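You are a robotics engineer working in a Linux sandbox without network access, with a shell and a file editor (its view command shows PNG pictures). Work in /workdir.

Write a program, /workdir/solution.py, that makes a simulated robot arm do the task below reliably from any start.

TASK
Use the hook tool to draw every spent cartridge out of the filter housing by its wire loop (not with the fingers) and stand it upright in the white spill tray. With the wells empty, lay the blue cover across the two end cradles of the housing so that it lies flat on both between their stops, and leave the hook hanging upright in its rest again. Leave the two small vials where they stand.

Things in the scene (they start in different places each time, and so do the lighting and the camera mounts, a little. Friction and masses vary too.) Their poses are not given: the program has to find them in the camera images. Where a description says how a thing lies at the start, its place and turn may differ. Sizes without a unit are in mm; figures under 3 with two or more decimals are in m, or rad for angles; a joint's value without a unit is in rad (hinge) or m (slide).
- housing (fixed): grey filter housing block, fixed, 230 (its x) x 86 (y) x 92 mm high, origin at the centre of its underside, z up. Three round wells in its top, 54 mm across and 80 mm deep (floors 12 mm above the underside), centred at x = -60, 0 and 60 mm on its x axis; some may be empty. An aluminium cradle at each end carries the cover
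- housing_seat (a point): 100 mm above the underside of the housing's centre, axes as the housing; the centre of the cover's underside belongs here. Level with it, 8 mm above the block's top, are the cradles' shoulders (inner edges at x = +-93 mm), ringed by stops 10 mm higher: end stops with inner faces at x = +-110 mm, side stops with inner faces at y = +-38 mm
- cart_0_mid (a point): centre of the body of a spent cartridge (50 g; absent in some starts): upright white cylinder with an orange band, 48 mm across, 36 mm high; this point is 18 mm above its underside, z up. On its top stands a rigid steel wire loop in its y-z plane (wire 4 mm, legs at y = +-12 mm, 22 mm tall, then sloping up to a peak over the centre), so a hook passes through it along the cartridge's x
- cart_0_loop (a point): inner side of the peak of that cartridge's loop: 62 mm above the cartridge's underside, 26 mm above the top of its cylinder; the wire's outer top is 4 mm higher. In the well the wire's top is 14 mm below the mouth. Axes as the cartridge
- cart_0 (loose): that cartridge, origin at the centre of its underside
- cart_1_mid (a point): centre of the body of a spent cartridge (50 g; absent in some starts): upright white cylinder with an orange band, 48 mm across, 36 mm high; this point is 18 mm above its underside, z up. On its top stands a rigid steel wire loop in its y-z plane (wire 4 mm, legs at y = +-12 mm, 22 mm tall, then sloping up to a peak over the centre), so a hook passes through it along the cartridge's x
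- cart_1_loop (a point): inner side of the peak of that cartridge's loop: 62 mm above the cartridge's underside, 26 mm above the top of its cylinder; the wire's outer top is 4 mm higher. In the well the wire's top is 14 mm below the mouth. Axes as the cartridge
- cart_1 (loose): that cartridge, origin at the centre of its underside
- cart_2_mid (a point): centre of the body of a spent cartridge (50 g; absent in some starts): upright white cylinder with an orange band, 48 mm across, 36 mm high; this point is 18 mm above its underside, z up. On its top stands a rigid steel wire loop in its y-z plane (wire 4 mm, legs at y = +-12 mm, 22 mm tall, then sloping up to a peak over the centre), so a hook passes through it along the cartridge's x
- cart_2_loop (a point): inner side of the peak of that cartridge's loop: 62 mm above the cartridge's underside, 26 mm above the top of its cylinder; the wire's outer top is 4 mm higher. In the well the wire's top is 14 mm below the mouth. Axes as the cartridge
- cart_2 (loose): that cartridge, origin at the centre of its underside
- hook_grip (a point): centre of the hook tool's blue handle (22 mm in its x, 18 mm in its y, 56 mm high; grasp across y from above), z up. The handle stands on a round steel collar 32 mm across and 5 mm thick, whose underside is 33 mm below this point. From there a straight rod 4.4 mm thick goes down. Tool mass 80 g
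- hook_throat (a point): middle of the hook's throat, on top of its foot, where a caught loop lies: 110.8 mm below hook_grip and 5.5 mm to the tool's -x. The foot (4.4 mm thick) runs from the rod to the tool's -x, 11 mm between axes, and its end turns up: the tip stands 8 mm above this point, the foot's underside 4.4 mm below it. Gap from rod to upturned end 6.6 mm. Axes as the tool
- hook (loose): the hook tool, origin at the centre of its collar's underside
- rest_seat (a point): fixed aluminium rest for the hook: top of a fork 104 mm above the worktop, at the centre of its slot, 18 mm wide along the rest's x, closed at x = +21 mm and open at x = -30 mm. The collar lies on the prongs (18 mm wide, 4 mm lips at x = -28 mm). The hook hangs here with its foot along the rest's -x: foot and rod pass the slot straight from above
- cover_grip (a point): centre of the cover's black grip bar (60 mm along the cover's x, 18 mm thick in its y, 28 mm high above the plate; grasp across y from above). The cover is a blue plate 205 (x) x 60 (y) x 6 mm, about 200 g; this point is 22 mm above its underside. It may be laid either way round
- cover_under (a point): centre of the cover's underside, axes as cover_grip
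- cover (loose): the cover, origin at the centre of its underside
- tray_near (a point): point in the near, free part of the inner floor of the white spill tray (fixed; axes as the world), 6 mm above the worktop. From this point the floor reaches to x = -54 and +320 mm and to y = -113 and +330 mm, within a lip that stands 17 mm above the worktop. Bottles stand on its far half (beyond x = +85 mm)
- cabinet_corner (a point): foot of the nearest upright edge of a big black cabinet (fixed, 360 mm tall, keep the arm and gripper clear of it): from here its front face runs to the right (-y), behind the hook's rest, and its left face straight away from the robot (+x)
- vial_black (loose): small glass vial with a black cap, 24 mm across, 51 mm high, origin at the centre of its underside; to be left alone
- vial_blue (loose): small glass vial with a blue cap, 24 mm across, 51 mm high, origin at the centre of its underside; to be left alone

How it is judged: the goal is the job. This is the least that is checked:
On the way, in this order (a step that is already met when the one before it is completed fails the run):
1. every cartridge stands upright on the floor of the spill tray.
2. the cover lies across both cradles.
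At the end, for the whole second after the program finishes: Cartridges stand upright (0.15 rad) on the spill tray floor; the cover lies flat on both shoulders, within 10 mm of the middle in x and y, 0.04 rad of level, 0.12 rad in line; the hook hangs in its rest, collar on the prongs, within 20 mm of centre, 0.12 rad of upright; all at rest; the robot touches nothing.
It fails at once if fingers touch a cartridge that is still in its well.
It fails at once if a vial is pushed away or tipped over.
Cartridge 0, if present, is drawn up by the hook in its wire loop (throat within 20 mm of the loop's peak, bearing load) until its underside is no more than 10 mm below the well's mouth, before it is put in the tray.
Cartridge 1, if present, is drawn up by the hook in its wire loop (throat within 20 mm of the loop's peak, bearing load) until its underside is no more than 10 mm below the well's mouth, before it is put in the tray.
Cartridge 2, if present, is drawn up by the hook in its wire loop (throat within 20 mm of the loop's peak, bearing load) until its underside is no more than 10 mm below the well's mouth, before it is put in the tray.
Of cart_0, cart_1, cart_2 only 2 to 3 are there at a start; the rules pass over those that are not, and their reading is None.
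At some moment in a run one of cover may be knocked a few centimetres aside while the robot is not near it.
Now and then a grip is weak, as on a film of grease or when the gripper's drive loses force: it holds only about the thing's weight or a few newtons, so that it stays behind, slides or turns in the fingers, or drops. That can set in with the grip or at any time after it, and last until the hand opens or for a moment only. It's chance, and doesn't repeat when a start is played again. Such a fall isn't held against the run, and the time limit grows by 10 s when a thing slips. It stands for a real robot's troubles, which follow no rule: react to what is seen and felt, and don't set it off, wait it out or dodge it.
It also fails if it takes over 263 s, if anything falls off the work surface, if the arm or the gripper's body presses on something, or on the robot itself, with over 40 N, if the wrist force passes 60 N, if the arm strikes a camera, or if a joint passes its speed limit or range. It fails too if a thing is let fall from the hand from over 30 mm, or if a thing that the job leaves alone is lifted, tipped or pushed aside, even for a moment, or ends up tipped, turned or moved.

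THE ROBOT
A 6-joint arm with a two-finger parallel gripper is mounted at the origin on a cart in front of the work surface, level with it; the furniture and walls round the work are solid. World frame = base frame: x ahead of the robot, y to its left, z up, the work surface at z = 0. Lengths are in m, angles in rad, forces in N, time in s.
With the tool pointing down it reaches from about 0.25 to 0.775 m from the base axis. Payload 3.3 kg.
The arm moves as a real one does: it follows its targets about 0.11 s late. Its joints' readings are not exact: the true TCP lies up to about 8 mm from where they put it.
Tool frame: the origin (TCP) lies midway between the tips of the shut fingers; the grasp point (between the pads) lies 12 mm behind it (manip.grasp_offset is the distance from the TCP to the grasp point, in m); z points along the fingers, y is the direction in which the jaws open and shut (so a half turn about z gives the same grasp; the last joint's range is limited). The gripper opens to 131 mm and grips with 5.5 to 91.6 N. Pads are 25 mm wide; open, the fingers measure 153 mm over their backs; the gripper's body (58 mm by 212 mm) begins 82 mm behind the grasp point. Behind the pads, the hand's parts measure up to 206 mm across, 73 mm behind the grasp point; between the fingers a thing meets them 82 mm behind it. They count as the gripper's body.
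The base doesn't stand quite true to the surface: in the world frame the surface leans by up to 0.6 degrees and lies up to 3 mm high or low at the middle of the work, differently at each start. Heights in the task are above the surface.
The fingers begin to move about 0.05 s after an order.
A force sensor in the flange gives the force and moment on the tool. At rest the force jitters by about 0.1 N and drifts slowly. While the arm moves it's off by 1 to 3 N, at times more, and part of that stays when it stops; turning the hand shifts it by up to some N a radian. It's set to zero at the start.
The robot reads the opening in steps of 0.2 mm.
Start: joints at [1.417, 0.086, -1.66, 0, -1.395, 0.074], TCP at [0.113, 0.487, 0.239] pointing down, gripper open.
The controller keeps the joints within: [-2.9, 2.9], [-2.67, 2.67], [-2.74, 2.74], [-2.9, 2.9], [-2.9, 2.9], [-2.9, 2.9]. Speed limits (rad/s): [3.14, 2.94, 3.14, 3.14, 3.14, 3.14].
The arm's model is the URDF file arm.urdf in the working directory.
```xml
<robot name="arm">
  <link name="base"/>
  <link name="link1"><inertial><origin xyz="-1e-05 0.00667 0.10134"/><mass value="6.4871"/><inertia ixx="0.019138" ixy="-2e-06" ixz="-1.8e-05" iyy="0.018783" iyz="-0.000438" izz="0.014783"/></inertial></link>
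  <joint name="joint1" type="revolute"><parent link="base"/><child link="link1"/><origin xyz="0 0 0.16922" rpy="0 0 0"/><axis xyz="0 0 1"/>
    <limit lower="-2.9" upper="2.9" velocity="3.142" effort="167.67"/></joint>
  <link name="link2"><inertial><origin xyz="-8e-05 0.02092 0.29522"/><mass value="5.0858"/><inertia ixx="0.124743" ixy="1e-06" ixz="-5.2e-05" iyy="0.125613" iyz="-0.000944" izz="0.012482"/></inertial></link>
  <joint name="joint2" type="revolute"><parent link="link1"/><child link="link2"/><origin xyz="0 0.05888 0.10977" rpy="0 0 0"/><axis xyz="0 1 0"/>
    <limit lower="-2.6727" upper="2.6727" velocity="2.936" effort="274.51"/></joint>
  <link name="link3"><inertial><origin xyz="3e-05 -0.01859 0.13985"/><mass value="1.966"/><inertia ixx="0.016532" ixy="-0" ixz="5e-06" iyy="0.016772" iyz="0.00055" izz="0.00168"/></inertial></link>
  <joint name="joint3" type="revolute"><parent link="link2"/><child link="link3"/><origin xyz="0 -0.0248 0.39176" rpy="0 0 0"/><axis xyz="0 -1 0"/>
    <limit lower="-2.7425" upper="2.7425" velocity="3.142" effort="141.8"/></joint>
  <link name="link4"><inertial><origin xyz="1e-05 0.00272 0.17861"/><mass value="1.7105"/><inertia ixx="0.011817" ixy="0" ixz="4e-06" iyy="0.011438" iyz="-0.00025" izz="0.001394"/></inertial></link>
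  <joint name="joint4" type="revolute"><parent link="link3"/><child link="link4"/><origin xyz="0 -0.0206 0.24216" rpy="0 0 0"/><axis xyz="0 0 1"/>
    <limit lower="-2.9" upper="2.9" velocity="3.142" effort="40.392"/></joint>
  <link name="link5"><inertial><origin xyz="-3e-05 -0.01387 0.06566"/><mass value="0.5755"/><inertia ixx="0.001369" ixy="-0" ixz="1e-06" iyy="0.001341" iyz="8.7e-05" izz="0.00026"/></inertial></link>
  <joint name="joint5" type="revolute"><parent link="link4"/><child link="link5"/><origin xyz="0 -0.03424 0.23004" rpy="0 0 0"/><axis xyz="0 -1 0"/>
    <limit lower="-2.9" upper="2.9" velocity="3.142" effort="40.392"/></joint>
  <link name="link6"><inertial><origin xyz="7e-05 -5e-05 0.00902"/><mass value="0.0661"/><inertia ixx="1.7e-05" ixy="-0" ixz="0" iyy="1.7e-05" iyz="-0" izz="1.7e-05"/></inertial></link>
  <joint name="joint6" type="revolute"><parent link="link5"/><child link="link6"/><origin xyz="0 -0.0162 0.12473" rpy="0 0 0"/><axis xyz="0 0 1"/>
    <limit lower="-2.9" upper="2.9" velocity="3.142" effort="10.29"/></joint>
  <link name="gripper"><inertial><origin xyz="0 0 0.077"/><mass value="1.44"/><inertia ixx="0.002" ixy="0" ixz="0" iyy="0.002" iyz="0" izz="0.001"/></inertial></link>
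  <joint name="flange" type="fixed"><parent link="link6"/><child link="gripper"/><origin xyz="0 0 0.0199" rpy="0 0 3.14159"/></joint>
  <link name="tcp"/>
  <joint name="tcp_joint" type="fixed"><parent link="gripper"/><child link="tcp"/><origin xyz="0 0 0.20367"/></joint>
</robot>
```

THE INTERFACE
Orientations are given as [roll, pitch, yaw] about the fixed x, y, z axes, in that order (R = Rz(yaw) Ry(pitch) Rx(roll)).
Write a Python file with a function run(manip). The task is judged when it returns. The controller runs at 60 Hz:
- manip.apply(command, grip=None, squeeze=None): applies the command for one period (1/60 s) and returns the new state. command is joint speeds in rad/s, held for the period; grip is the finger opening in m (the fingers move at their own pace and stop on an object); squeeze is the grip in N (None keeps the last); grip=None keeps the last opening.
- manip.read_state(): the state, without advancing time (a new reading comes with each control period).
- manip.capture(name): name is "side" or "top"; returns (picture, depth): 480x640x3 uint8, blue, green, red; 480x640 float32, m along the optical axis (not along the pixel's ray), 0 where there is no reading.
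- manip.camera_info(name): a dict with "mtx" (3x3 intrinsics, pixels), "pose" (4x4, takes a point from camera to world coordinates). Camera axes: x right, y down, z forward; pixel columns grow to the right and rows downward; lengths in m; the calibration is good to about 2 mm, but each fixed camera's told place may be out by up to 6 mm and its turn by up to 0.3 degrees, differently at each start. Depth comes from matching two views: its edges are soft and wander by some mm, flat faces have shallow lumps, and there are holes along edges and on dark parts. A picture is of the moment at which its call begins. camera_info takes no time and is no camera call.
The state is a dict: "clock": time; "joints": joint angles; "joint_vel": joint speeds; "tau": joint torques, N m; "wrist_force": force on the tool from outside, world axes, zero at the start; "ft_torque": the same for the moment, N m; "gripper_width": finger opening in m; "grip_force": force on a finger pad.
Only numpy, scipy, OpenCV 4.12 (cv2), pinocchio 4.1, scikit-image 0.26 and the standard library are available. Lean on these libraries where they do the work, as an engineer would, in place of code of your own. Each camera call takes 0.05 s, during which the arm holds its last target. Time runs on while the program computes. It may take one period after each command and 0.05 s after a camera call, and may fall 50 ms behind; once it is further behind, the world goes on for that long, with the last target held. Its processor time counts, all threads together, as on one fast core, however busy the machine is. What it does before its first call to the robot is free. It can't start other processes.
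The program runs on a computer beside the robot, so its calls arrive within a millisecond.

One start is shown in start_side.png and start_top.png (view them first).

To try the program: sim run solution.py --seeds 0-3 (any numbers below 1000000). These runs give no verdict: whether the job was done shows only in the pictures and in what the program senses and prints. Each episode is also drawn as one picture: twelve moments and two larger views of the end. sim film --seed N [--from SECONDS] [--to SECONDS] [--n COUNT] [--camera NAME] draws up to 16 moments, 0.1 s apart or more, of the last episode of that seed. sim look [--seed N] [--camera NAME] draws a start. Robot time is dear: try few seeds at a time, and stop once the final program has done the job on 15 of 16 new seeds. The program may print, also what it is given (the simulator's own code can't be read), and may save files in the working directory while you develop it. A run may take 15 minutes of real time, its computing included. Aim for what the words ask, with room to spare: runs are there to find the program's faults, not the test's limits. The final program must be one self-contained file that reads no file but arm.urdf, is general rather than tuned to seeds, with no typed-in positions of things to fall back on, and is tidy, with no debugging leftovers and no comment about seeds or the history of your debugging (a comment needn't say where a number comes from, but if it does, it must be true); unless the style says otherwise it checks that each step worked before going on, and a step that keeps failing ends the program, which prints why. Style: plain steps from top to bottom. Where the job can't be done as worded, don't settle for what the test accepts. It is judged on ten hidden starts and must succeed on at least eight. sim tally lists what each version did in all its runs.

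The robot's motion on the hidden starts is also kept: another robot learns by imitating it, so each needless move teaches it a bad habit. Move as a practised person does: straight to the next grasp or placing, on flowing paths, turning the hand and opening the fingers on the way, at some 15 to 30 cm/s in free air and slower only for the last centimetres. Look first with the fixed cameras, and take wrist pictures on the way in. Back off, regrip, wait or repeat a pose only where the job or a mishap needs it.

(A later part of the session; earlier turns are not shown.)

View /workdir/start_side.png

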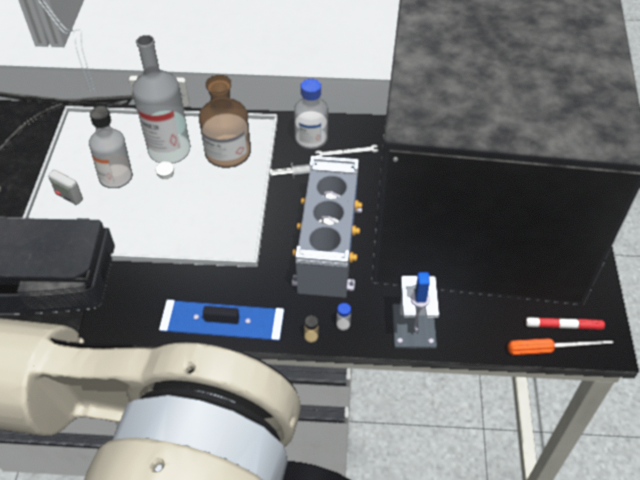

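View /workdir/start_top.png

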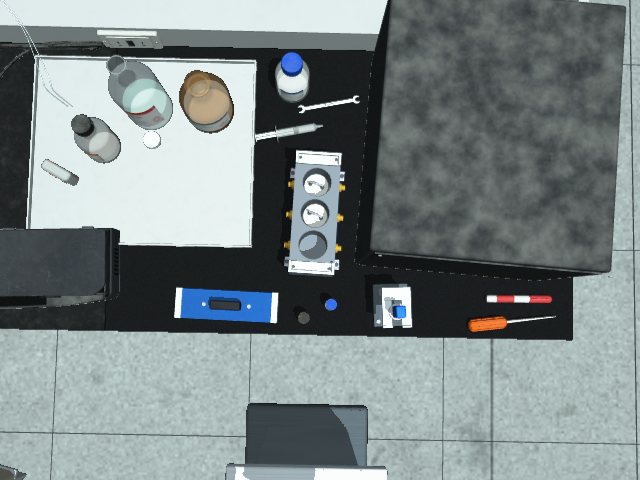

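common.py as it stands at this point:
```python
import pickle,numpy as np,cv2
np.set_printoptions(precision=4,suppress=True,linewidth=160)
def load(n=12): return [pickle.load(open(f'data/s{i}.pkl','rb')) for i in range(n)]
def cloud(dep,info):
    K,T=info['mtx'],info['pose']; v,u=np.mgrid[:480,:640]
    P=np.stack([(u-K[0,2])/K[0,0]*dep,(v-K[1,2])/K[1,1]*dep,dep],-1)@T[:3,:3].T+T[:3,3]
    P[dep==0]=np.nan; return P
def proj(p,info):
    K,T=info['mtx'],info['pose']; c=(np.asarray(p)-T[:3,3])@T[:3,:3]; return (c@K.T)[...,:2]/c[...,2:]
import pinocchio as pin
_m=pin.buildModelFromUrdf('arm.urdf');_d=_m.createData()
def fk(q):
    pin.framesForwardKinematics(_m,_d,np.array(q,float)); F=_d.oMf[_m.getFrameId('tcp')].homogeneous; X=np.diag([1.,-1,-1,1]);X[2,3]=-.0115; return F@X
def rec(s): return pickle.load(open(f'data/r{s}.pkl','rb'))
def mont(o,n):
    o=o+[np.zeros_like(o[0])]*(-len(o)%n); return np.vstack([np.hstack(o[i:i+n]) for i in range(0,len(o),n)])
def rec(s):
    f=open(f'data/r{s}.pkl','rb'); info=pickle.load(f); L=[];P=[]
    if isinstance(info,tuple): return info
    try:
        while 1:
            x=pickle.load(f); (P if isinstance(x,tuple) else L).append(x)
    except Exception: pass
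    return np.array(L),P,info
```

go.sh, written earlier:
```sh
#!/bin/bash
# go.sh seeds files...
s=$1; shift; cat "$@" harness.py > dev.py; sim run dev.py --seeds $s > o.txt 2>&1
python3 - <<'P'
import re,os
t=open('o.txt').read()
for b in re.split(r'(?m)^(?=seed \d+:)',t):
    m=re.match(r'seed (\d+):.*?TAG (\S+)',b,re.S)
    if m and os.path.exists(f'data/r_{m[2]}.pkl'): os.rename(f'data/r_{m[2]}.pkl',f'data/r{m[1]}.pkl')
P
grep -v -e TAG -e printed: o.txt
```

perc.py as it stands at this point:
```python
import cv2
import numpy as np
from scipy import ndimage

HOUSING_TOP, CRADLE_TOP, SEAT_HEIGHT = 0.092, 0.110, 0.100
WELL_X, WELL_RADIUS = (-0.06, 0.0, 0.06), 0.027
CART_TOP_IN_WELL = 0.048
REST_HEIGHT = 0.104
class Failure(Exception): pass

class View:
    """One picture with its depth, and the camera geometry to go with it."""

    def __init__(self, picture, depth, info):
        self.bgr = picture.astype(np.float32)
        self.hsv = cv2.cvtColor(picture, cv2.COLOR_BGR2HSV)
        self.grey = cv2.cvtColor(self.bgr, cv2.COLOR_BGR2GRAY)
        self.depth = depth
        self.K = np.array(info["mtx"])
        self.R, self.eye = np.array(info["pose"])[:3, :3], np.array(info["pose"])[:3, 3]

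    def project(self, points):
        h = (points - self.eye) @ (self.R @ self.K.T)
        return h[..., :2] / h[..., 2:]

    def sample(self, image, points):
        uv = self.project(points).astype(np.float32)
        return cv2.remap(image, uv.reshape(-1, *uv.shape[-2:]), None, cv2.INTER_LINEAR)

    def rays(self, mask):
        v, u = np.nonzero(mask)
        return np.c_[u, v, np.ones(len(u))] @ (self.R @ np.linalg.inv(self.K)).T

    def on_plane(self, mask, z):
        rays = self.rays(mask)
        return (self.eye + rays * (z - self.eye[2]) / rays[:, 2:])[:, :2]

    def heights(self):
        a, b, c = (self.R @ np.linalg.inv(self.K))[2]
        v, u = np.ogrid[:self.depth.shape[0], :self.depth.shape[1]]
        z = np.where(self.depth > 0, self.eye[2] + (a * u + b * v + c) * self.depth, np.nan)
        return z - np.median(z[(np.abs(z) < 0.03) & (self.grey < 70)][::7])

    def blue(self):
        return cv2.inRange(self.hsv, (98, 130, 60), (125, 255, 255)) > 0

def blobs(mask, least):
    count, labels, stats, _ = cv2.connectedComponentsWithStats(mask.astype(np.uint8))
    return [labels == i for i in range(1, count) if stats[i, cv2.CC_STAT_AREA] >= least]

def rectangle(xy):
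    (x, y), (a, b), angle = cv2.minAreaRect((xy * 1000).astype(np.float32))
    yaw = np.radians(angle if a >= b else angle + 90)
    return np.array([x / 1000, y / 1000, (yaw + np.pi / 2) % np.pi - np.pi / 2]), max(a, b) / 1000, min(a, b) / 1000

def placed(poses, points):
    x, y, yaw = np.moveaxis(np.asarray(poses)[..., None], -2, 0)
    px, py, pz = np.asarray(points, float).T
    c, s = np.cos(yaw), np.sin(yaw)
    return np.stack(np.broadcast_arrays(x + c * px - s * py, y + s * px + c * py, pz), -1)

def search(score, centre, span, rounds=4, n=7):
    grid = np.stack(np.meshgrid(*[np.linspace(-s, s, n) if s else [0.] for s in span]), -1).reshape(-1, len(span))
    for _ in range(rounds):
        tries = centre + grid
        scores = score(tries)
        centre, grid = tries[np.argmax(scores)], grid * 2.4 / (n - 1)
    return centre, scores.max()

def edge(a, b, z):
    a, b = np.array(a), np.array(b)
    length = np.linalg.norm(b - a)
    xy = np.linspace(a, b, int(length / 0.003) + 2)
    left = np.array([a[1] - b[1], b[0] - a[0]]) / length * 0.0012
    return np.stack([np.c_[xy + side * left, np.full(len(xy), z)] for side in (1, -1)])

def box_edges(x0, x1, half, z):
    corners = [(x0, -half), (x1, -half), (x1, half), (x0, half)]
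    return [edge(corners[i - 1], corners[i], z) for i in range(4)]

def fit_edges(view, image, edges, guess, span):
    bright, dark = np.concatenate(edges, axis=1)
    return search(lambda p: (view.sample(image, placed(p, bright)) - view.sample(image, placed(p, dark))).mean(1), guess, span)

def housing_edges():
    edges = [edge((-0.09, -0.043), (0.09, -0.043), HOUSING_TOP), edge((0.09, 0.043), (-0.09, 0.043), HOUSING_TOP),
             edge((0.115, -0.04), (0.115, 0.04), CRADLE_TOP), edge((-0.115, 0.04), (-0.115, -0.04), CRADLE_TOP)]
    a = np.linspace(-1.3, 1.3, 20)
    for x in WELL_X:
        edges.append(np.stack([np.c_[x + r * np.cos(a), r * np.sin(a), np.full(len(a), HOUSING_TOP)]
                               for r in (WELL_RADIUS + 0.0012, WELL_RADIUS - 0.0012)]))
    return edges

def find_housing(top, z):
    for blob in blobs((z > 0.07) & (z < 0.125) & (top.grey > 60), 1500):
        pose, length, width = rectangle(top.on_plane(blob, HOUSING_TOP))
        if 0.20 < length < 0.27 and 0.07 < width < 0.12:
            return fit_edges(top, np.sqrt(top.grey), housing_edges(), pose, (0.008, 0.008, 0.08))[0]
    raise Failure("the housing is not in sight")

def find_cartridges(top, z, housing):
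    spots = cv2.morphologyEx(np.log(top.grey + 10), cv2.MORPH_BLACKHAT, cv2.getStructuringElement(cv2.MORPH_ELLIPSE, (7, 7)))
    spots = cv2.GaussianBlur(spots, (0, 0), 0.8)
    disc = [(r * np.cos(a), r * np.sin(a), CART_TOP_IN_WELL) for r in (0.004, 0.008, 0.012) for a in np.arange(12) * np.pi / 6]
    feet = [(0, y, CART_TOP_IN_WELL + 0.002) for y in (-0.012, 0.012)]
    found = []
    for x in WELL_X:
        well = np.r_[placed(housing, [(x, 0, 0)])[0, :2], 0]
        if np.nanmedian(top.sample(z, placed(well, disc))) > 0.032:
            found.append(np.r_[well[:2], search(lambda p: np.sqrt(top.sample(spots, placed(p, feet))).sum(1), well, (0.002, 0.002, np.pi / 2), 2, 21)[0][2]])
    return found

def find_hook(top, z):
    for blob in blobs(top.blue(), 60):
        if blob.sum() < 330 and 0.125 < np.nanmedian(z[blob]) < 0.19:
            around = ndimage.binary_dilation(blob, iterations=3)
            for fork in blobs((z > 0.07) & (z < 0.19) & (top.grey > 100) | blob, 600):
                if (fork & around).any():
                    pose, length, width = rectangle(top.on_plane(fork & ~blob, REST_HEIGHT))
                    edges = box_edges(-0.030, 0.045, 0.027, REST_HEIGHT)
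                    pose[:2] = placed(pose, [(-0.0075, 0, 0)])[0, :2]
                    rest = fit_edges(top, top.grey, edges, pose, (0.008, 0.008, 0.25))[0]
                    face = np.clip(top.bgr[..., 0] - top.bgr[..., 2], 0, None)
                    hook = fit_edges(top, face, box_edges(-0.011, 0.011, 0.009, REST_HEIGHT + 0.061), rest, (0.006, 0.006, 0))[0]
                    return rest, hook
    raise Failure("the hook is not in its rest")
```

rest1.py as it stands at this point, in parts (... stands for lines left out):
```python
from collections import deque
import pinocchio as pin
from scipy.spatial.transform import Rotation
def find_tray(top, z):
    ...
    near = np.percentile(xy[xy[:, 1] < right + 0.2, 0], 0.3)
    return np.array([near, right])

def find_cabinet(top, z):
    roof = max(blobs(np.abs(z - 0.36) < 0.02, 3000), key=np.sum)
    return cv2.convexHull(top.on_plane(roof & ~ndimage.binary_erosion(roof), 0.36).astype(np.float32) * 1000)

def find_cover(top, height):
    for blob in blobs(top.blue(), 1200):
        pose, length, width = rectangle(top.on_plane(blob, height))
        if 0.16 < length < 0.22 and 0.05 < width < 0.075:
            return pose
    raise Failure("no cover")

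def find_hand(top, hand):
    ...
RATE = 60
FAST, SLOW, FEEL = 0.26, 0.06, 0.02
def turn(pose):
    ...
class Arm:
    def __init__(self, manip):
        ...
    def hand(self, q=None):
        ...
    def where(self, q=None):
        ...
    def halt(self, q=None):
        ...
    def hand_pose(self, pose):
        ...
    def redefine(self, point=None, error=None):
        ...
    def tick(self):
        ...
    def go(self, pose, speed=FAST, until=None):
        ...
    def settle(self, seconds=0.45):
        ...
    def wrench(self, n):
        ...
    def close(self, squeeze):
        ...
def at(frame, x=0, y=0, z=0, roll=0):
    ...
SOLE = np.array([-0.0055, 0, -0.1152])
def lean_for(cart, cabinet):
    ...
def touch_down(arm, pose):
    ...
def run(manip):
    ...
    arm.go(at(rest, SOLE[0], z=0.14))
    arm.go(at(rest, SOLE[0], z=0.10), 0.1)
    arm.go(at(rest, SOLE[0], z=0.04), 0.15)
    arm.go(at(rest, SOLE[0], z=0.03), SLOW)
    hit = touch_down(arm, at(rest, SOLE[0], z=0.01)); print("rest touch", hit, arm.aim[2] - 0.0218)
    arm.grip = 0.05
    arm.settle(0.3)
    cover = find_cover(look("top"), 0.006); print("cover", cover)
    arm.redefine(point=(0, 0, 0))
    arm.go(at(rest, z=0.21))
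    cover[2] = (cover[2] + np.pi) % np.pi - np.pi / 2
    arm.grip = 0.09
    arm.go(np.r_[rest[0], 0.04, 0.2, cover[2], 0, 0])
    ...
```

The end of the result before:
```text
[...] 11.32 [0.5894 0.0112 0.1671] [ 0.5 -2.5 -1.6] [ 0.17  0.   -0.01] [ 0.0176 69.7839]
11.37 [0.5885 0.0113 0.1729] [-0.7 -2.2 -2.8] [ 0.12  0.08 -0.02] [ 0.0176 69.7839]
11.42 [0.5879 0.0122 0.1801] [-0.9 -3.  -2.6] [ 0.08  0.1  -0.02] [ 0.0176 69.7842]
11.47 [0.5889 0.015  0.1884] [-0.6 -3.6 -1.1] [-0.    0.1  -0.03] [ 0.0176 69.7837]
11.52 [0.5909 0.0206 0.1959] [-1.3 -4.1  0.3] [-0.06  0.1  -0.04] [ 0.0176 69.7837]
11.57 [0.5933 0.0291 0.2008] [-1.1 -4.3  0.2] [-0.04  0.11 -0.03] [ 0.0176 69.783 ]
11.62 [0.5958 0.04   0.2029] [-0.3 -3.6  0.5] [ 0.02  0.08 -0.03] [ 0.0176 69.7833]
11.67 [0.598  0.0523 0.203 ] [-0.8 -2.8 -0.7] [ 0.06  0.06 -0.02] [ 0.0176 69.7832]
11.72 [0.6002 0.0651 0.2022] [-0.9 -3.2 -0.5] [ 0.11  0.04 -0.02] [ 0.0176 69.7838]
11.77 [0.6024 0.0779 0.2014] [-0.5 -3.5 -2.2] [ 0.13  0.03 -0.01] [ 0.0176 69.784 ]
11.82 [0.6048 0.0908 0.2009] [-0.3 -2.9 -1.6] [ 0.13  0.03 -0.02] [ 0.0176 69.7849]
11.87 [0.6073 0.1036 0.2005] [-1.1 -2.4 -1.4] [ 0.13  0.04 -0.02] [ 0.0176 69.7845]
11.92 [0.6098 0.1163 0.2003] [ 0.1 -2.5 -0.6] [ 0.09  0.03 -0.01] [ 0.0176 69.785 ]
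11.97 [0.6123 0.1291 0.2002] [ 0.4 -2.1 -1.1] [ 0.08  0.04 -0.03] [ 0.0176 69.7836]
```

```bash
cd /workdir; cat > solution.py <<'E'
"""Hook the spent cartridges out of the filter housing, stand them in the tray, hang the
hook up and lay the cover on the housing.

Places are in the top camera's idea of the world, with heights above the worktop. The arm is
tied to that frame by sighting the back of the gripper shortly before each precise move.
A frame is (x, y, yaw). A pose is (x, y, z, yaw, roll, pitch), turned in that order about
moving axes; with no turn the hand points down and its jaws open along y.
"""
from collections import deque

import cv2
import numpy as np
import pinocchio as pin
from scipy.spatial.transform import Rotation

cv2.setNumThreads(1)

RATE = 60
FAST, BRISK, SLOW, FEEL = 0.26, 0.14, 0.045, 0.02  # m/s
TURN_SPEED, JOINT_SPEED = 1.3, 2.4                 # rad/s
TOUCH_FORCE, BUMP_FORCE, SQUEEZE = 4.5, 18.0, 70.0  # N
TRIES = 4

BODY_HALF, BODY_LOW, BODY_BACK = np.array([0.029, 0.106]), 0.073, 0.192  # from the grasp point
BODY_MARGIN = 0.015
HOUSING_TOP, SEAT_HEIGHT, CRADLE_TOP = 0.092, 0.100, 0.110
WELL_X, WELL_RADIUS, WELL_FLOOR = (-0.06, 0.0, 0.06), 0.027, 0.012
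CART_HEIGHT, TRAY_FLOOR = 0.036, 0.006
REST_HEIGHT = 0.104
HANDLE_HEIGHT, HANDLE_WIDTH = REST_HEIGHT + 0.033, 0.018
SOLE = np.array([-0.0055, 0.0, -0.1152])  # underside of the hook's foot, from the handle's centre
ENTRY = 0.014                             # the sole enters midway between loop and well wall
COVER_PLATE, COVER_GRIP = 0.006, 0.024


class Failure(Exception):
    """The job cannot go on."""


class Dropped(Exception):
    """The fingers have lost what they held."""


# ---------------------------------------------------------------- geometry

def turn(pose):
    return Rotation.from_euler("ZXY", pose[3:]).as_matrix()


def pose_of(position, rotation):
    return np.r_[position, Rotation.from_matrix(rotation).as_euler("ZXY")]


def placed(frames, points):
    """World coordinates of points given in one frame, or in each of many."""
    x, y, yaw = np.moveaxis(np.asarray(frames)[..., None], -2, 0)
    px, py, pz = np.asarray(points, float).T
    c, s = np.cos(yaw), np.sin(yaw)
    return np.stack(np.broadcast_arrays(x + c * px - s * py, y + s * px + c * py, pz), -1)


def at(frame, x=0.0, y=0.0, z=0.0, roll=0.0):
    """The pose at a point of a frame, turned as the frame is."""
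    return np.r_[placed(frame, [(x, y, z)])[0], frame[2], roll, 0.0]


def backed(pose, distance):
    """The pose moved back along the hand's own axis."""
    return np.r_[pose[:3] + turn(pose)[:, 2] * distance, pose[3:]]


def half_turn(yaw, near=0.0):
    """The yaw, give or take half turns, that lies closest to near."""
    return near + (yaw - near + np.pi / 2) % np.pi - np.pi / 2


# ---------------------------------------------------------------- seeing

class View:
    """A picture with its depth and its camera's geometry."""

    def __init__(self, manip, name):
        picture, self.depth = manip.capture(name)
        info = manip.camera_info(name)
        pose = np.array(info["pose"])
        self.eye = pose[:3, 3]
        self.to_ray = pose[:3, :3] @ np.linalg.inv(info["mtx"])
        self.to_pixel = np.linalg.inv(self.to_ray)
        self.hsv = cv2.cvtColor(picture, cv2.COLOR_BGR2HSV)
        self.grey = cv2.cvtColor(picture, cv2.COLOR_BGR2GRAY).astype(np.float32)
        self.blueness = picture[..., 0].astype(np.float32) - picture[..., 2]

    def sample(self, image, points):
        """Values of an image where world points appear, one row for each set of points."""
        h = (points - self.eye) @ self.to_pixel.T
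        pixels = (h[..., :2] / h[..., 2:]).astype(np.float32)
        return cv2.remap(image, pixels.reshape(-1, *pixels.shape[-2:]), None, cv2.INTER_LINEAR)

    def rays(self, mask):
        v, u = np.nonzero(mask)
        return np.c_[u, v, np.ones(len(u))] @ self.to_ray.T

    def on_plane(self, mask, point, normal=(0, 0, 1)):
        """Where the masked pixels' rays meet a plane."""
        rays = self.rays(mask)
        return self.eye + rays * ((point - self.eye) @ normal / (rays @ normal))[:, None]

    def heights(self):
        """Each pixel's height above the dark worktop, NaN without depth."""
        a, b, c = self.to_ray[2]
        v, u = np.ogrid[:self.depth.shape[0], :self.depth.shape[1]]
        z = np.where(self.depth > 0, self.eye[2] + (a * u + b * v + c) * self.depth, np.nan)
        return z - np.median(z[(np.abs(z) < 0.03) & (self.grey < 80)][::7])

    def cloud(self, heights, mask):
        mask = mask & np.isfinite(heights)
        rays = self.rays(mask)
        return self.eye + rays * ((heights[mask] - self.eye[2]) / rays[:, 2])[:, None]

    def blue(self):
        return cv2.inRange(self.hsv, (98, 130, 50), (125, 255, 255)) > 0


def blobs(mask, least):
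    count, labels, stats, _ = cv2.connectedComponentsWithStats(mask.astype(np.uint8))
    return [labels == i for i in range(1, count) if stats[i, cv2.CC_STAT_AREA] >= least]


def rectangle(points):
    """Frame, length and width of the smallest rectangle round points seen from above."""
    (x, y), (a, b), angle = cv2.minAreaRect((points[:, :2] * 1000).astype(np.float32))
    yaw = half_turn(np.radians(angle if a >= b else angle + 90))
    return np.array([x / 1000, y / 1000, yaw]), max(a, b) / 1000, min(a, b) / 1000


def search(score, centre, span, rounds=4, steps=7):
    """Coarse-to-fine grid search: the best parameters and their score."""
    axes = [np.linspace(-s, s, steps) if s else [0.0] for s in span]
    grid = np.stack(np.meshgrid(*axes), -1).reshape(-1, len(span))
    for _ in range(rounds):
        scores = score(centre + grid)
        centre, grid = centre + grid[np.argmax(scores)], grid * 2.4 / (steps - 1)
    return centre, scores.max()


def edge(start, end, z):
    """Two rows of points along a level edge: just left of it and just right of it."""
    along = np.subtract(end, start)
    length = np.linalg.norm(along)
    xy = np.linspace(start, end, int(length / 0.003) + 2)
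    left = np.array([-along[1], along[0]]) / length * 0.0012
    return np.stack([np.c_[xy + side * left, np.full(len(xy), z)] for side in (1, -1)])


def box_edges(x0, x1, half_width, z):
    corners = [(x0, -half_width), (x1, -half_width), (x1, half_width), (x0, half_width)]
    return [edge(corners[i - 1], corners[i], z) for i in range(4)]


def fit_edges(view, image, edges, guess, span):
    """The frame in which the image falls most steeply across the model's edges."""
    inner, outer = np.concatenate(edges, axis=1)

    def contrast(frames):
        return (view.sample(image, placed(frames, inner))
                - view.sample(image, placed(frames, outer))).mean(1)

    return search(contrast, guess, span)[0]


def find_housing(top, heights):
    edges = [edge((-0.09, -0.043), (0.09, -0.043), HOUSING_TOP),
             edge((0.09, 0.043), (-0.09, 0.043), HOUSING_TOP),
             edge((0.115, -0.04), (0.115, 0.04), CRADLE_TOP),
             edge((-0.115, 0.04), (-0.115, -0.04), CRADLE_TOP)]
    far_rim = np.linspace(-1.3, 1.3, 20)
    for x in WELL_X:
        edges.append([[(x + r * np.cos(a), r * np.sin(a), HOUSING_TOP) for a in far_rim]
                      for r in (WELL_RADIUS + 0.0012, WELL_RADIUS - 0.0012)])
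    for blob in blobs((heights > 0.07) & (heights < 0.125) & (top.grey > 60), 1500):
        frame, length, width = rectangle(top.on_plane(blob, (0, 0, HOUSING_TOP)))
        if 0.20 < length < 0.27 and 0.07 < width < 0.12:
            return fit_edges(top, np.sqrt(top.grey), edges, frame, (0.008, 0.008, 0.08))
    raise Failure("the housing is not in sight")


def well_is_full(top, heights, well):
    disc = [(r * np.cos(a), r * np.sin(a), WELL_FLOOR + CART_HEIGHT)
            for r in (0.004, 0.008, 0.012) for a in np.arange(12) * np.pi / 6]
    return np.nanmedian(top.sample(heights, placed(well, disc))) > WELL_FLOOR + 0.02


def find_cartridges(top, heights, housing):
    """A frame for each full well, turned so that the loop's two dark feet lie on its y axis."""
    kernel = cv2.getStructuringElement(cv2.MORPH_ELLIPSE, (7, 7))
    spots = cv2.morphologyEx(np.log(top.grey + 10), cv2.MORPH_BLACKHAT, kernel)
    spots = np.sqrt(cv2.GaussianBlur(spots, (0, 0), 0.8))
    feet = [(0, y, WELL_FLOOR + CART_HEIGHT) for y in (-0.012, 0.012)]
    cartridges = []
    for well in placed(housing, [(x, 0, 0) for x in WELL_X]):
        if well_is_full(top, heights, well):
            loop, _ = search(lambda frames: top.sample(spots, placed(frames, feet)).sum(1),
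                             well, (0.002, 0.002, np.pi / 2), rounds=2, steps=19)
            cartridges.append(np.r_[well[:2], loop[2]])
    if not cartridges:
        raise Failure("no cartridge is in sight")
    return cartridges


def find_rest(top, heights):
    """The rest is the bright fork round the blue handle."""
    handle = top.blue() & (heights > REST_HEIGHT) & (heights < 0.19)
    for blob in blobs((heights > 0.07) & (heights < 0.19) & (top.grey > 100) | handle, 600):
        frame, length, width = rectangle(top.on_plane(blob, (0, 0, REST_HEIGHT)))
        if 40 < (blob & handle).sum() < 300 and length < 0.1:
            guess = np.r_[placed(frame, [(-0.0075, 0, 0)])[0, :2], frame[2]]
            edges = box_edges(-0.030, 0.045, 0.027, REST_HEIGHT)
            return fit_edges(top, top.grey, edges, guess, (0.008, 0.008, 0.25))
    raise Failure("the hook's rest is not in sight")


def find_hanging_hook(top, heights, rest):
    """The hook's frame if it hangs in its rest, or else None."""
    handle_top = HANDLE_HEIGHT + 0.028
    for blob in blobs(top.blue(), 60):
        frame, length, _ = rectangle(top.on_plane(blob, (0, 0, handle_top)))
        if (np.linalg.norm(frame[:2] - rest[:2]) < 0.022 and length < 0.042
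                and np.nanmedian(heights[blob]) > REST_HEIGHT + 0.015):
            edges = box_edges(-0.011, 0.011, HANDLE_WIDTH / 2, handle_top)
            return fit_edges(top, top.blueness, edges, np.r_[frame[:2], rest[2]], (0.005, 0.008, 0))
    return None


def find_tray_corner(top, heights):
    """The near right corner of the white tray."""
    white = ((top.grey > 140) & ~(np.abs(heights - TRAY_FLOOR) > 0.025)).astype(np.uint8)
    floors = blobs(cv2.morphologyEx(white, cv2.MORPH_OPEN, np.ones((21, 21))), 3000)
    if not floors:
        raise Failure("the tray is not in sight")
    x, y, _ = top.on_plane(max(floors, key=np.sum), (0, 0, TRAY_FLOOR)).T
    right = np.percentile(y, 0.3)
    return np.array([np.percentile(x[y < right + 0.2], 0.3), right])


def find_cover(top, heights):
    """The pose of the cover's underside, wherever it lies or leans."""
    for blob in blobs(top.blue(), 900):
        points = top.cloud(heights, cv2.erode(blob.astype(np.uint8), np.ones((5, 5))) > 0)
        centre = points.mean(0)
        normal = np.linalg.svd(points - centre, full_matrices=False)[2][2]
        normal = normal * np.sign(normal[2])
        if normal[2] > np.cos(0.1):
            normal = np.array([0.0, 0.0, 1.0])
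            for support in (0.0, SEAT_HEIGHT):
                if abs(centre[2] - support - COVER_PLATE) < 0.007:
                    centre[2] = support + COVER_PLATE
        tilt = Rotation.align_vectors([normal], [(0, 0, 1)])[0].as_matrix()
        frame, length, width = rectangle((top.on_plane(blob, centre, normal) - centre) @ tilt)
        if 0.165 < length < 0.22 and 0.045 < width < 0.08:
            under = at(frame, z=-COVER_PLATE)
            return pose_of(centre + tilt @ under[:3], tilt @ turn(under))
    raise Failure("the cover is not in sight, or stands on edge")


def find_hand_shift(top, hand):
    """How far the hand is from the given pose, by the outline and beige rim of its back."""
    beige = -top.blueness / (2 * top.grey + 40)
    rotation = turn(np.r_[hand[:3], hand[3:]])

    def outline(inset):
        side, end = BODY_HALF - inset
        points = [(x, y, BODY_BACK) for x in (-side, side) for y in np.arange(-0.092, -0.06, 0.002)]
        points += [(x, -end, BODY_BACK) for x in np.arange(-0.016, 0.017, 0.0015)]
        return points @ rotation.T + hand[:3]

    def contrast(image, high, low, shifts):
        step = (top.sample(image, outline(high) + shifts[:, None])
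                - top.sample(image, outline(low) + shifts[:, None]))
        return (step / (1 + np.abs(step))).mean(1)

    def score(shifts):
        return (contrast(top.grey / 80, 0.001, -0.001, shifts)
                + contrast(beige / 0.04, 0.0015, 0.0045, shifts))

    shift, quality = search(score, np.zeros(3), (0.022, 0.022, 0), rounds=2, steps=29)
    return shift if quality > 0.6 else None


class Scene:
    """What the first picture shows, while the arm is out of the way."""

    def __init__(self, top):
        heights = top.heights()
        self.housing = find_housing(top, heights)
        self.cartridges = find_cartridges(top, heights, self.housing)
        self.rest = find_rest(top, heights)
        self.hook = find_hanging_hook(top, heights, self.rest)
        self.tall = top.cloud(heights, heights > 0.06)[::2]
        # The spots fill from the left, so that no cartridge is carried over another.
        corner = find_tray_corner(top, heights)
        self.spots = [np.r_[corner + (0.06, 0.06 + 0.065 * i), 0.0]
                      for i in reversed(range(len(self.cartridges)))]
        # The gate is where the hand rounds the cabinet's corner to and from the rest.
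        roof = top.cloud(heights, max(blobs(np.abs(heights - 0.36) < 0.02, 3000), key=np.sum))
        self.gate = np.array([self.rest[0], roof[:, 1].max() + BODY_HALF[1] + BODY_MARGIN, 0.0])

    def clearance(self, hand):
        """Sideways gap between the gripper's body and whatever reaches as high as it."""
        rotation = turn(hand)
        offsets = self.tall - backed(hand, BODY_LOW)[:3]
        local = offsets[:, :2] @ np.linalg.inv(rotation[:2, :2]).T
        in_reach = local[offsets[:, 2] > local @ rotation[2, :2] - 0.006]
        gaps = np.maximum(*(np.abs(in_reach) - BODY_HALF).T)
        return np.partition(gaps, 4)[4]

    def lean(self, cartridge):
        """The roll about the hook's foot that keeps the gripper's body off the cabinet."""
        for roll in np.arange(0, -0.37, -0.03):
            sole = at(cartridge, ENTRY, entry_side(roll), WELL_FLOOR + CART_HEIGHT, roll)
            if self.clearance(backed(sole, -SOLE[2])) > BODY_MARGIN:
                return roll
        raise Failure("a well is too close to the cabinet to be reached")


def entry_side(roll):
    """Sideways offset of the sole that centres a leaning rod in the well."""
    return np.tan(roll) * (HOUSING_TOP - WELL_FLOOR - CART_HEIGHT) / 2


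# ---------------------------------------------------------------- moving

class Arm:
    """Moves a working point of the hand through waypoints.

    The aim runs along straight lines and the hand follows a moving average of it, so that
    one move flows into the next.
    """

    def __init__(self, manip):
        self.model = pin.buildModelFromUrdf("arm.urdf")
        tcp = self.model.frames[self.model.getFrameId("tcp")]
        grasp = pin.SE3(np.diag([1.0, -1.0, -1.0]), np.array([0, 0, -manip.grasp_offset]))
        self.frame = self.model.addFrame(
            pin.Frame("grasp", tcp.parentJoint, tcp.placement * grasp, pin.FrameType.OP_FRAME))
        self.data = self.model.createData()
        self.window = np.hanning(23)[1:-1] / np.hanning(23).sum()
        self.manip = manip
        self.state = manip.read_state()
        self.target = np.array(self.state["joints"], float)
        self.forces = deque([self.state["wrist_force"]] * 20, 20)
        self.error = np.zeros(3)  # where the camera sees the hand, less where the joints put it
        self.point = np.zeros(3)  # the working point, from the grasp point
        self.grip = None
        self.held_width = None
        self.halt()

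    def hand(self):
        """The present pose of the grasp point."""
        pin.framesForwardKinematics(self.model, self.data, np.array(self.state["joints"], float))
        now = self.data.oMf[self.frame]
        return pose_of(now.translation + self.error, now.rotation)

    def work_with(self, point):
        """Choose the working point, without moving."""
        self.point = np.array(point, float)
        last = self.trail[-1]
        self.aim = np.r_[last[:3] + turn(last) @ self.point + self.error, last[3:]]

    def halt(self):
        here = self.hand() - np.r_[self.error, 0, 0, 0]
        self.trail = deque([here] * len(self.window), len(self.window))
        self.work_with(self.point)

    def sight(self):
        """Take a top picture, and correct the hand's place if the hand shows clearly in it."""
        top = View(self.manip, "top")
        shift = find_hand_shift(top, self.hand())
        if shift is not None:
            self.error = self.error + shift
            self.work_with(self.point)
        return top

    def tick(self):
        """One control period."""
        self.trail.append(self.aim - np.r_[turn(self.aim) @ self.point + self.error, 0, 0, 0])
        goal = self.window @ np.array(self.trail)
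        rotation, q = turn(goal), self.target.copy()
        for _ in range(3):
            jacobian = pin.computeFrameJacobian(self.model, self.data, q, self.frame,
                                                pin.LOCAL_WORLD_ALIGNED)
            pin.framesForwardKinematics(self.model, self.data, q)
            now = self.data.oMf[self.frame]
            miss = np.r_[goal[:3] - now.translation, pin.log3(rotation @ now.rotation.T)]
            q += jacobian.T @ np.linalg.solve(jacobian @ jacobian.T + 1e-5 * np.eye(6), miss)
        if np.any(np.abs(q) > self.model.upperPositionLimit - 0.03):
            raise Failure("a move leads out of the arm's range")
        speeds = (q - self.target) * RATE
        speeds /= max(1.0, np.abs(speeds).max() / JOINT_SPEED)
        self.target += speeds / RATE
        self.state = self.manip.apply(speeds, self.grip, SQUEEZE)
        self.forces.append(self.state["wrist_force"])
        if self.held_width and self.state["gripper_width"] < self.held_width - 0.008:
            self.held_width = None
            raise Dropped

    def push(self):
        """The size of the latest change of force at the wrist."""
        forces = np.array(self.forces)
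        return np.linalg.norm(forces[-2:].mean(0) - np.median(forces[:-4], axis=0))

    def aims(self, pose, speed):
        step = pose - self.aim
        seconds = max(np.linalg.norm(step[:3]) / speed, np.linalg.norm(step[3:]) / TURN_SPEED)
        return np.linspace(self.aim, pose, max(1, round(seconds * RATE)) + 1)[1:]

    def go(self, pose, speed=FAST):
        """Head for a waypoint through free air."""
        for self.aim in self.aims(pose, speed):
            self.tick()

    def feel(self, *legs):
        """Follow (pose, speed) legs and stop at the first touch; True if there was one."""
        for pose, speed in legs:
            tail = [pose] * len(self.window) if pose is legs[-1][0] else []
            for self.aim in [*self.aims(pose, speed), *tail]:
                self.tick()
                if self.push() > TOUCH_FORCE:
                    self.halt()
                    return True
        return False

    def settle(self, seconds=0.4):
        for _ in range(round(seconds * RATE)):
            self.tick()

    def grasp(self, width):
        """Shut the fingers; True if they hold something of that width."""
        self.grip = 0.0
        widths = deque(maxlen=5)
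        for count in range(RATE):
            self.tick()
            widths.append(self.state["gripper_width"])
            if count > 10 and np.ptp(widths) < 0.0005:
                break
        self.held_width = width if abs(widths[-1] - width) < 0.003 else None
        return self.held_width is not None

    def release(self, opening):
        self.held_width, self.grip = None, opening
        self.settle(0.2)


# ---------------------------------------------------------------- the hook

def handle_end(arm):
    """Height of the handle's lower end along the hand, as the side camera sees it, or None."""
    side, hand = View(arm.manip, "side"), arm.hand()
    rotation = turn(hand)
    facing = rotation[:, 0]
    for blob in blobs(side.blue(), 40):
        _, y, z = ((side.on_plane(blob, hand[:3] - 0.011 * facing, facing) - hand[:3]) @ rotation).T
        if abs(np.median(y)) < 0.022 and -0.02 < z.max() < 0.09 and np.ptp(z) > 0.04:
            return np.percentile(z, 2)
    return None


def approach_hook(arm, scene):
    """Head for the hook from the start, sighting the hand on the way."""
    if scene.hook is None:
        raise Failure("the hook is not in its rest")
    arm.grip = 0.05
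    above = at(scene.hook, z=HANDLE_HEIGHT + 0.085)
    arm.go(np.r_[arm.aim[:3] + 0.78 * (above - arm.aim)[:3], above[3:]])
    arm.sight()


def look_for_hook(arm, scene):
    """Move the hand aside and find the hook again."""
    arm.release(0.05)
    arm.work_with((0, 0, 0))
    height = max(arm.aim[2], HANDLE_HEIGHT + 0.085)
    arm.go(np.r_[arm.aim[:2], height, arm.aim[3:]])
    arm.go(at(scene.gate, y=0.04, z=height))
    arm.settle()
    top = arm.sight()
    scene.hook = find_hanging_hook(top, top.heights(), scene.rest)
    if scene.hook is None:
        raise Failure("the hook has fallen outside its rest")


def take_hook(arm, scene):
    """Grasp the hanging hook and lift it out; returns how its handle looks in a sound grip."""
    hook = scene.hook
    arm.go(at(hook, z=HANDLE_HEIGHT + 0.085))
    arm.go(at(hook, z=HANDLE_HEIGHT + 0.012), BRISK)
    arm.go(at(hook, z=HANDLE_HEIGHT), SLOW)
    arm.settle(0.3)
    if not arm.grasp(HANDLE_WIDTH):
        raise Dropped
    arm.sight()
    sound_end = handle_end(arm)
    hand = arm.hand()
    ahead = (hook[:2] - hand[:2]) @ turn(hand)[:2, 0]
    arm.work_with(SOLE + (ahead, 0, 0))
    arm.go(at(hook, SOLE[0], z=REST_HEIGHT + 0.036), 0.2)
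    arm.go(at(scene.gate, SOLE[0], z=CRADLE_TOP + 0.035))
    return sound_end


def hook_has_slid(arm, sound_end):
    """Check the hook in the fingers; if it has slid down, the working point follows it."""
    end = handle_end(arm)
    if end is None or sound_end is None or end - sound_end > -0.011:
        return False
    arm.work_with(np.r_[arm.point[:2], SOLE[2] + end - sound_end])
    return True


def draw_cartridge(arm, cartridge, roll, sound_end):
    """Hook the loop and draw the cartridge up; False if the hook does not sit true in the hand."""
    lid = WELL_FLOOR + CART_HEIGHT
    side = entry_side(roll)
    above = at(cartridge, ENTRY, 0, CRADLE_TOP + 0.03, roll)
    arm.go(above)
    slid = hook_has_slid(arm, sound_end)
    if not slid:
        arm.go(at(cartridge, ENTRY, 0, HOUSING_TOP + 0.02, roll), BRISK)
        arm.sight()
        arm.go(at(cartridge, ENTRY, 0, HOUSING_TOP + 0.012, roll), SLOW)
        touched = arm.feel((at(cartridge, ENTRY, side, lid + 0.009, roll), SLOW),
                           (at(cartridge, ENTRY, side, lid - 0.009, roll), FEEL))
    if slid or not touched or arm.aim[2] > lid + 0.012:
        arm.go(above, BRISK)
        return False
    level = arm.aim[2] + 0.0045
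    arm.go(at(cartridge, ENTRY - 0.002, side / 2, level, roll), SLOW)
    arm.go(at(cartridge, -0.002, 0, level, roll), SLOW)
    arm.go(at(cartridge, -0.002, 0, level + 0.003, roll), FEEL)
    arm.go(at(cartridge, -0.001, 0, level + 0.022, roll), SLOW)
    arm.go(at(cartridge, 0, 0, HOUSING_TOP + 0.058, roll), BRISK)
    arm.go(at(cartridge, 0, 0, CRADLE_TOP + 0.08, roll))
    return True


def carry_to_tray(arm, scene, cartridge, spot):
    """Bring the hook down toward the spot; True if the well is then seen to be empty."""
    clear = scene.housing[1] + 0.095
    share = (clear - cartridge[1]) / (spot[1] - cartridge[1])
    arm.go(at(cartridge + share * (spot - cartridge), z=CRADLE_TOP + 0.075))
    arm.go(at(spot, z=TRAY_FLOOR + 0.10))
    arm.go(at(spot, z=TRAY_FLOOR + 0.072), BRISK)
    top = View(arm.manip, "top")
    return not well_is_full(top, top.heights(), cartridge)


def stand_cartridge(arm, spot):
    """Set the cartridge down and slip the hook out; True if the hook still sits true."""
    lid = TRAY_FLOOR + CART_HEIGHT
    touched = arm.feel((at(spot, z=lid + 0.009), SLOW), (at(spot, z=lid - 0.009), FEEL))
    level = arm.aim[2] + 0.0045
    true = touched and arm.aim[2] < lid + 0.011
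    arm.go(at(spot, 0.001, z=level), SLOW)
    arm.go(at(spot, 0.02, z=level), SLOW)
    arm.go(at(spot, 0.024, z=level + 0.045), 0.2)
    if touched and not true:
        arm.work_with(arm.point - (0, 0, level - 0.0045 - lid))
    return true


def leave_tray(arm, scene, toward):
    """Climb toward a frame, so as to be above the cradles on reaching the housing."""
    here = arm.aim[[0, 1, 3]]
    share = (here[1] - scene.housing[1] - 0.07) / (here[1] - toward[1])
    arm.go(at(here + share * (toward - here), z=CRADLE_TOP + 0.03))


def hang_hook(arm, scene, sound_end, speed):
    """Lower the hook through the slot until its collar lies on the prongs, and let go."""
    rest, hanging = scene.rest, HANDLE_HEIGHT + SOLE[2]
    arm.go(at(scene.gate, SOLE[0], z=CRADLE_TOP + 0.035))
    arm.go(at(rest, SOLE[0], z=REST_HEIGHT + 0.036))
    if hook_has_slid(arm, sound_end):
        speed = SLOW
    arm.go(at(rest, SOLE[0], z=REST_HEIGHT + 0.012), BRISK)
    arm.sight()
    arm.go(at(rest, SOLE[0], z=REST_HEIGHT + 0.004), SLOW)
    arm.feel((at(rest, SOLE[0], z=REST_HEIGHT - 0.006), SLOW),
             (at(rest, SOLE[0], z=hanging + 0.022), speed),
             (at(rest, SOLE[0], z=hanging + 0.006), SLOW),
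             (at(rest, SOLE[0], z=hanging - 0.017), FEEL))
    if arm.aim[2] > hanging + 0.025:
        raise Failure("the hook does not go down into its rest")
    arm.release(0.05)
    arm.work_with((0, 0, 0))
    arm.go(at(rest, z=HANDLE_HEIGHT + 0.07))


def empty_the_wells(arm, scene):
    """Move every cartridge to the tray. A hook that shifts is hung up and taken afresh."""
    jobs = [(c, scene.lean(c), spot) for c, spot in zip(scene.cartridges, scene.spots)]
    approach_hook(arm, scene)
    for _ in range(TRIES):
        try:
            sound_end = take_hook(arm, scene)
            true = True
            while jobs and true:
                cartridge, roll, spot = jobs[0]
                true = draw_cartridge(arm, cartridge, roll, sound_end)
                if not true:
                    break
                true = carry_to_tray(arm, scene, cartridge, spot)
                if true:
                    true = stand_cartridge(arm, spot)
                    jobs.pop(0)
                leave_tray(arm, scene, jobs[0][0] if jobs and true else scene.gate)
            hang_hook(arm, scene, sound_end, BRISK if true else SLOW)
            if not jobs:
                return
            print("the hook does not sit true in the fingers: taking it afresh")
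        except Dropped:
            print("the hook has slipped from the fingers")
        look_for_hook(arm, scene)
    raise Failure("the cartridges could not be drawn out")


def check_tray(top, heights, scene):
    """Each spot must hold a cartridge, with its orange band out of sight under its top."""
    orange = cv2.inRange(top.hsv, (3, 130, 80), (20, 255, 255))
    disc = [(r * np.cos(a), r * np.sin(a), TRAY_FLOOR + CART_HEIGHT)
            for r in (0.004, 0.008, 0.012) for a in np.arange(12) * np.pi / 6]
    for spot in scene.spots:
        lid = placed(spot, disc)
        if not np.nanmedian(top.sample(heights, lid)) > 0.03 or top.sample(orange, lid).mean() > 30:
            raise Failure("a cartridge does not stand upright in the tray")


# ---------------------------------------------------------------- the cover

def plan_cover(scene, cover):
    """Pick pose, place pose and grip width. The bar is taken across its thickness unless the
    gripper's body would then come too near to something and has more room lengthwise."""
    plans = []
    for quarter, width in ((0.0, 0.018), (np.pi / 2, 0.060)):
        place = at(scene.housing + (0, 0, quarter), z=SEAT_HEIGHT + COVER_GRIP)
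        spin = half_turn(cover[3] + quarter, near=0.3) - cover[3]
        pick = pose_of(backed(cover, COVER_GRIP)[:3],
                       turn(cover) @ Rotation.from_euler("z", spin).as_matrix())
        room = min(scene.clearance(pick), scene.clearance(place), BODY_MARGIN)
        plans.append((room, pick, place, width))
    return max(plans, key=lambda plan: plan[0])[1:]


def take_cover(arm, pick, width):
    arm.grip = width + 0.032
    above = backed(pick, 0.06)
    above[2] = max(above[2], CRADLE_TOP + 0.03)
    arm.go(above)
    arm.go(backed(pick, 0.04))
    arm.sight()
    arm.go(backed(pick, 0.03), BRISK)
    if arm.feel((pick, SLOW)):
        if np.linalg.norm((arm.aim - pick)[:3]) > 0.012:
            raise Dropped
        arm.go(backed(arm.aim, 0.004), SLOW)
    if not arm.grasp(width):
        raise Dropped


def lay_cover(arm, place):
    height = CRADLE_TOP + COVER_GRIP + 0.03
    arm.go(np.r_[arm.aim[:2], max(height, arm.aim[2] + 0.03), arm.aim[3:]])
    arm.go(np.r_[place[:2], height, place[3:]])
    arm.go(backed(place, 0.026), BRISK)
    arm.sight()
    arm.go(backed(place, 0.02), SLOW)
    arm.feel((backed(place, 0.008), SLOW), (backed(place, -0.012), FEEL))


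def cover_is_seated(cover, housing):
    """True if the plate lies level at the seat's height with all four corners inside the stops."""
    corners = np.array([(x, y, 0) for x in (-0.1025, 0.1025) for y in (-0.03, 0.03)])
    seat = at(housing, z=SEAT_HEIGHT)
    local = (corners @ turn(cover).T + cover[:3] - seat[:3]) @ turn(seat)
    return np.all(np.abs(local) < (0.110, 0.0385, 0.009))


def close_the_housing(arm, scene, cover):
    """Lay the cover on the cradles; returns the picture that shows it seated."""
    for _ in range(TRIES):
        pick, place, width = plan_cover(scene, cover)
        try:
            take_cover(arm, pick, width)
            lay_cover(arm, place)
        except Dropped:
            print("the cover is not in the fingers")
        arm.release(width + 0.032)
        arm.go(np.r_[arm.aim[:2], max(arm.aim[2], CRADLE_TOP + 0.065), arm.aim[3:]])
        aside = np.r_[place[0], place[1] + 0.15, CRADLE_TOP + 0.09, place[3:]]
        arm.go(aside)
        arm.settle()
        top = View(arm.manip, "top")
        cover = find_cover(top, top.heights())
        if cover_is_seated(cover, scene.housing):
            return top
        print("the cover is not seated: taking it again")
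    raise Failure("the cover could not be seated")


def run(manip):
    arm = Arm(manip)
    try:
        scene = Scene(View(manip, "top"))
        empty_the_wells(arm, scene)
        top = View(manip, "top")
        heights = top.heights()
        check_tray(top, heights, scene)
        cover = find_cover(top, heights)
        arm.go(at(scene.gate, z=HANDLE_HEIGHT + 0.06))
        top = close_the_housing(arm, scene, cover)
        if find_hanging_hook(top, top.heights(), scene.rest) is None:
            raise Failure("the hook does not hang in its rest")
        print("done: cartridges in the tray, cover seated, hook in its rest")
    except Failure as reason:
        print("stopped:", reason)
E
cat > trace.py <<'E'

def _wrap(name, show):
    f = globals()[name]
    def g(*a, **k):
        r = f(*a, **k); print("   ", name, show(r, *a)); return r
    globals()[name] = g
_wrap("find_hand_shift", lambda r, *a: None if r is None else (r[:2] * 1e3).round(1))
_wrap("handle_end", lambda r, *a: r and round(r * 1e3, 1))
_wrap("find_cover", lambda r, *a: r)
_wrap("plan_cover", lambda r, *a: r)
_f = Arm.feel
def _feel(s, *l):
    r = _f(s, *l); print("    feel t=%.1f" % s.state["clock"], r, "z %.1f" % (s.aim[2] * 1e3), s.aim[3:].round(2)); return r
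Arm.feel = _feel
E
cat > t3.py <<'E'
from common import *
from solution import *
import time
class M:
    def __init__(s,d): s.d=d
    def capture(s,n): return s.d[n][0]
    def camera_info(s,n): return s.d[n+'_info']
for d in load():
    t=time.process_time();top=View(M(d),'top'); S=Scene(top); L=[S.lean(c) for c in S.cartridges]; t=time.process_time()-t
    c=find_cover(top,top.heights()); B=S.tall[(S.tall[:,1]>.3)&(S.tall[:,0]<.6)]
    print('%.2f'%t,S.housing,np.round(L,2),(S.hook-S.rest)[:2],S.gate[1].round(3),c,plan_cover(S,c)[2],'box',np.median(B[:,2]).round(3),B[:,1].min().round(3))
E
python3 t3.py && ./go.sh 0-3 solution.py trace.py
```

```text
Traceback (most recent call last):
  File "/workdir/t3.py", line 11, in <module>
    print('%.2f'%t,S.housing,np.round(L,2),(S.hook-S.rest)[:2],S.gate[1].round(3),c,plan_cover(S,c)[2],'box',np.median(B[:,2]).round(3),B[:,1].min().round(3))
                                            ~~~~~~^~~~~~~
TypeError: unsupported operand type(s) for -: 'NoneType' and 'float'
```

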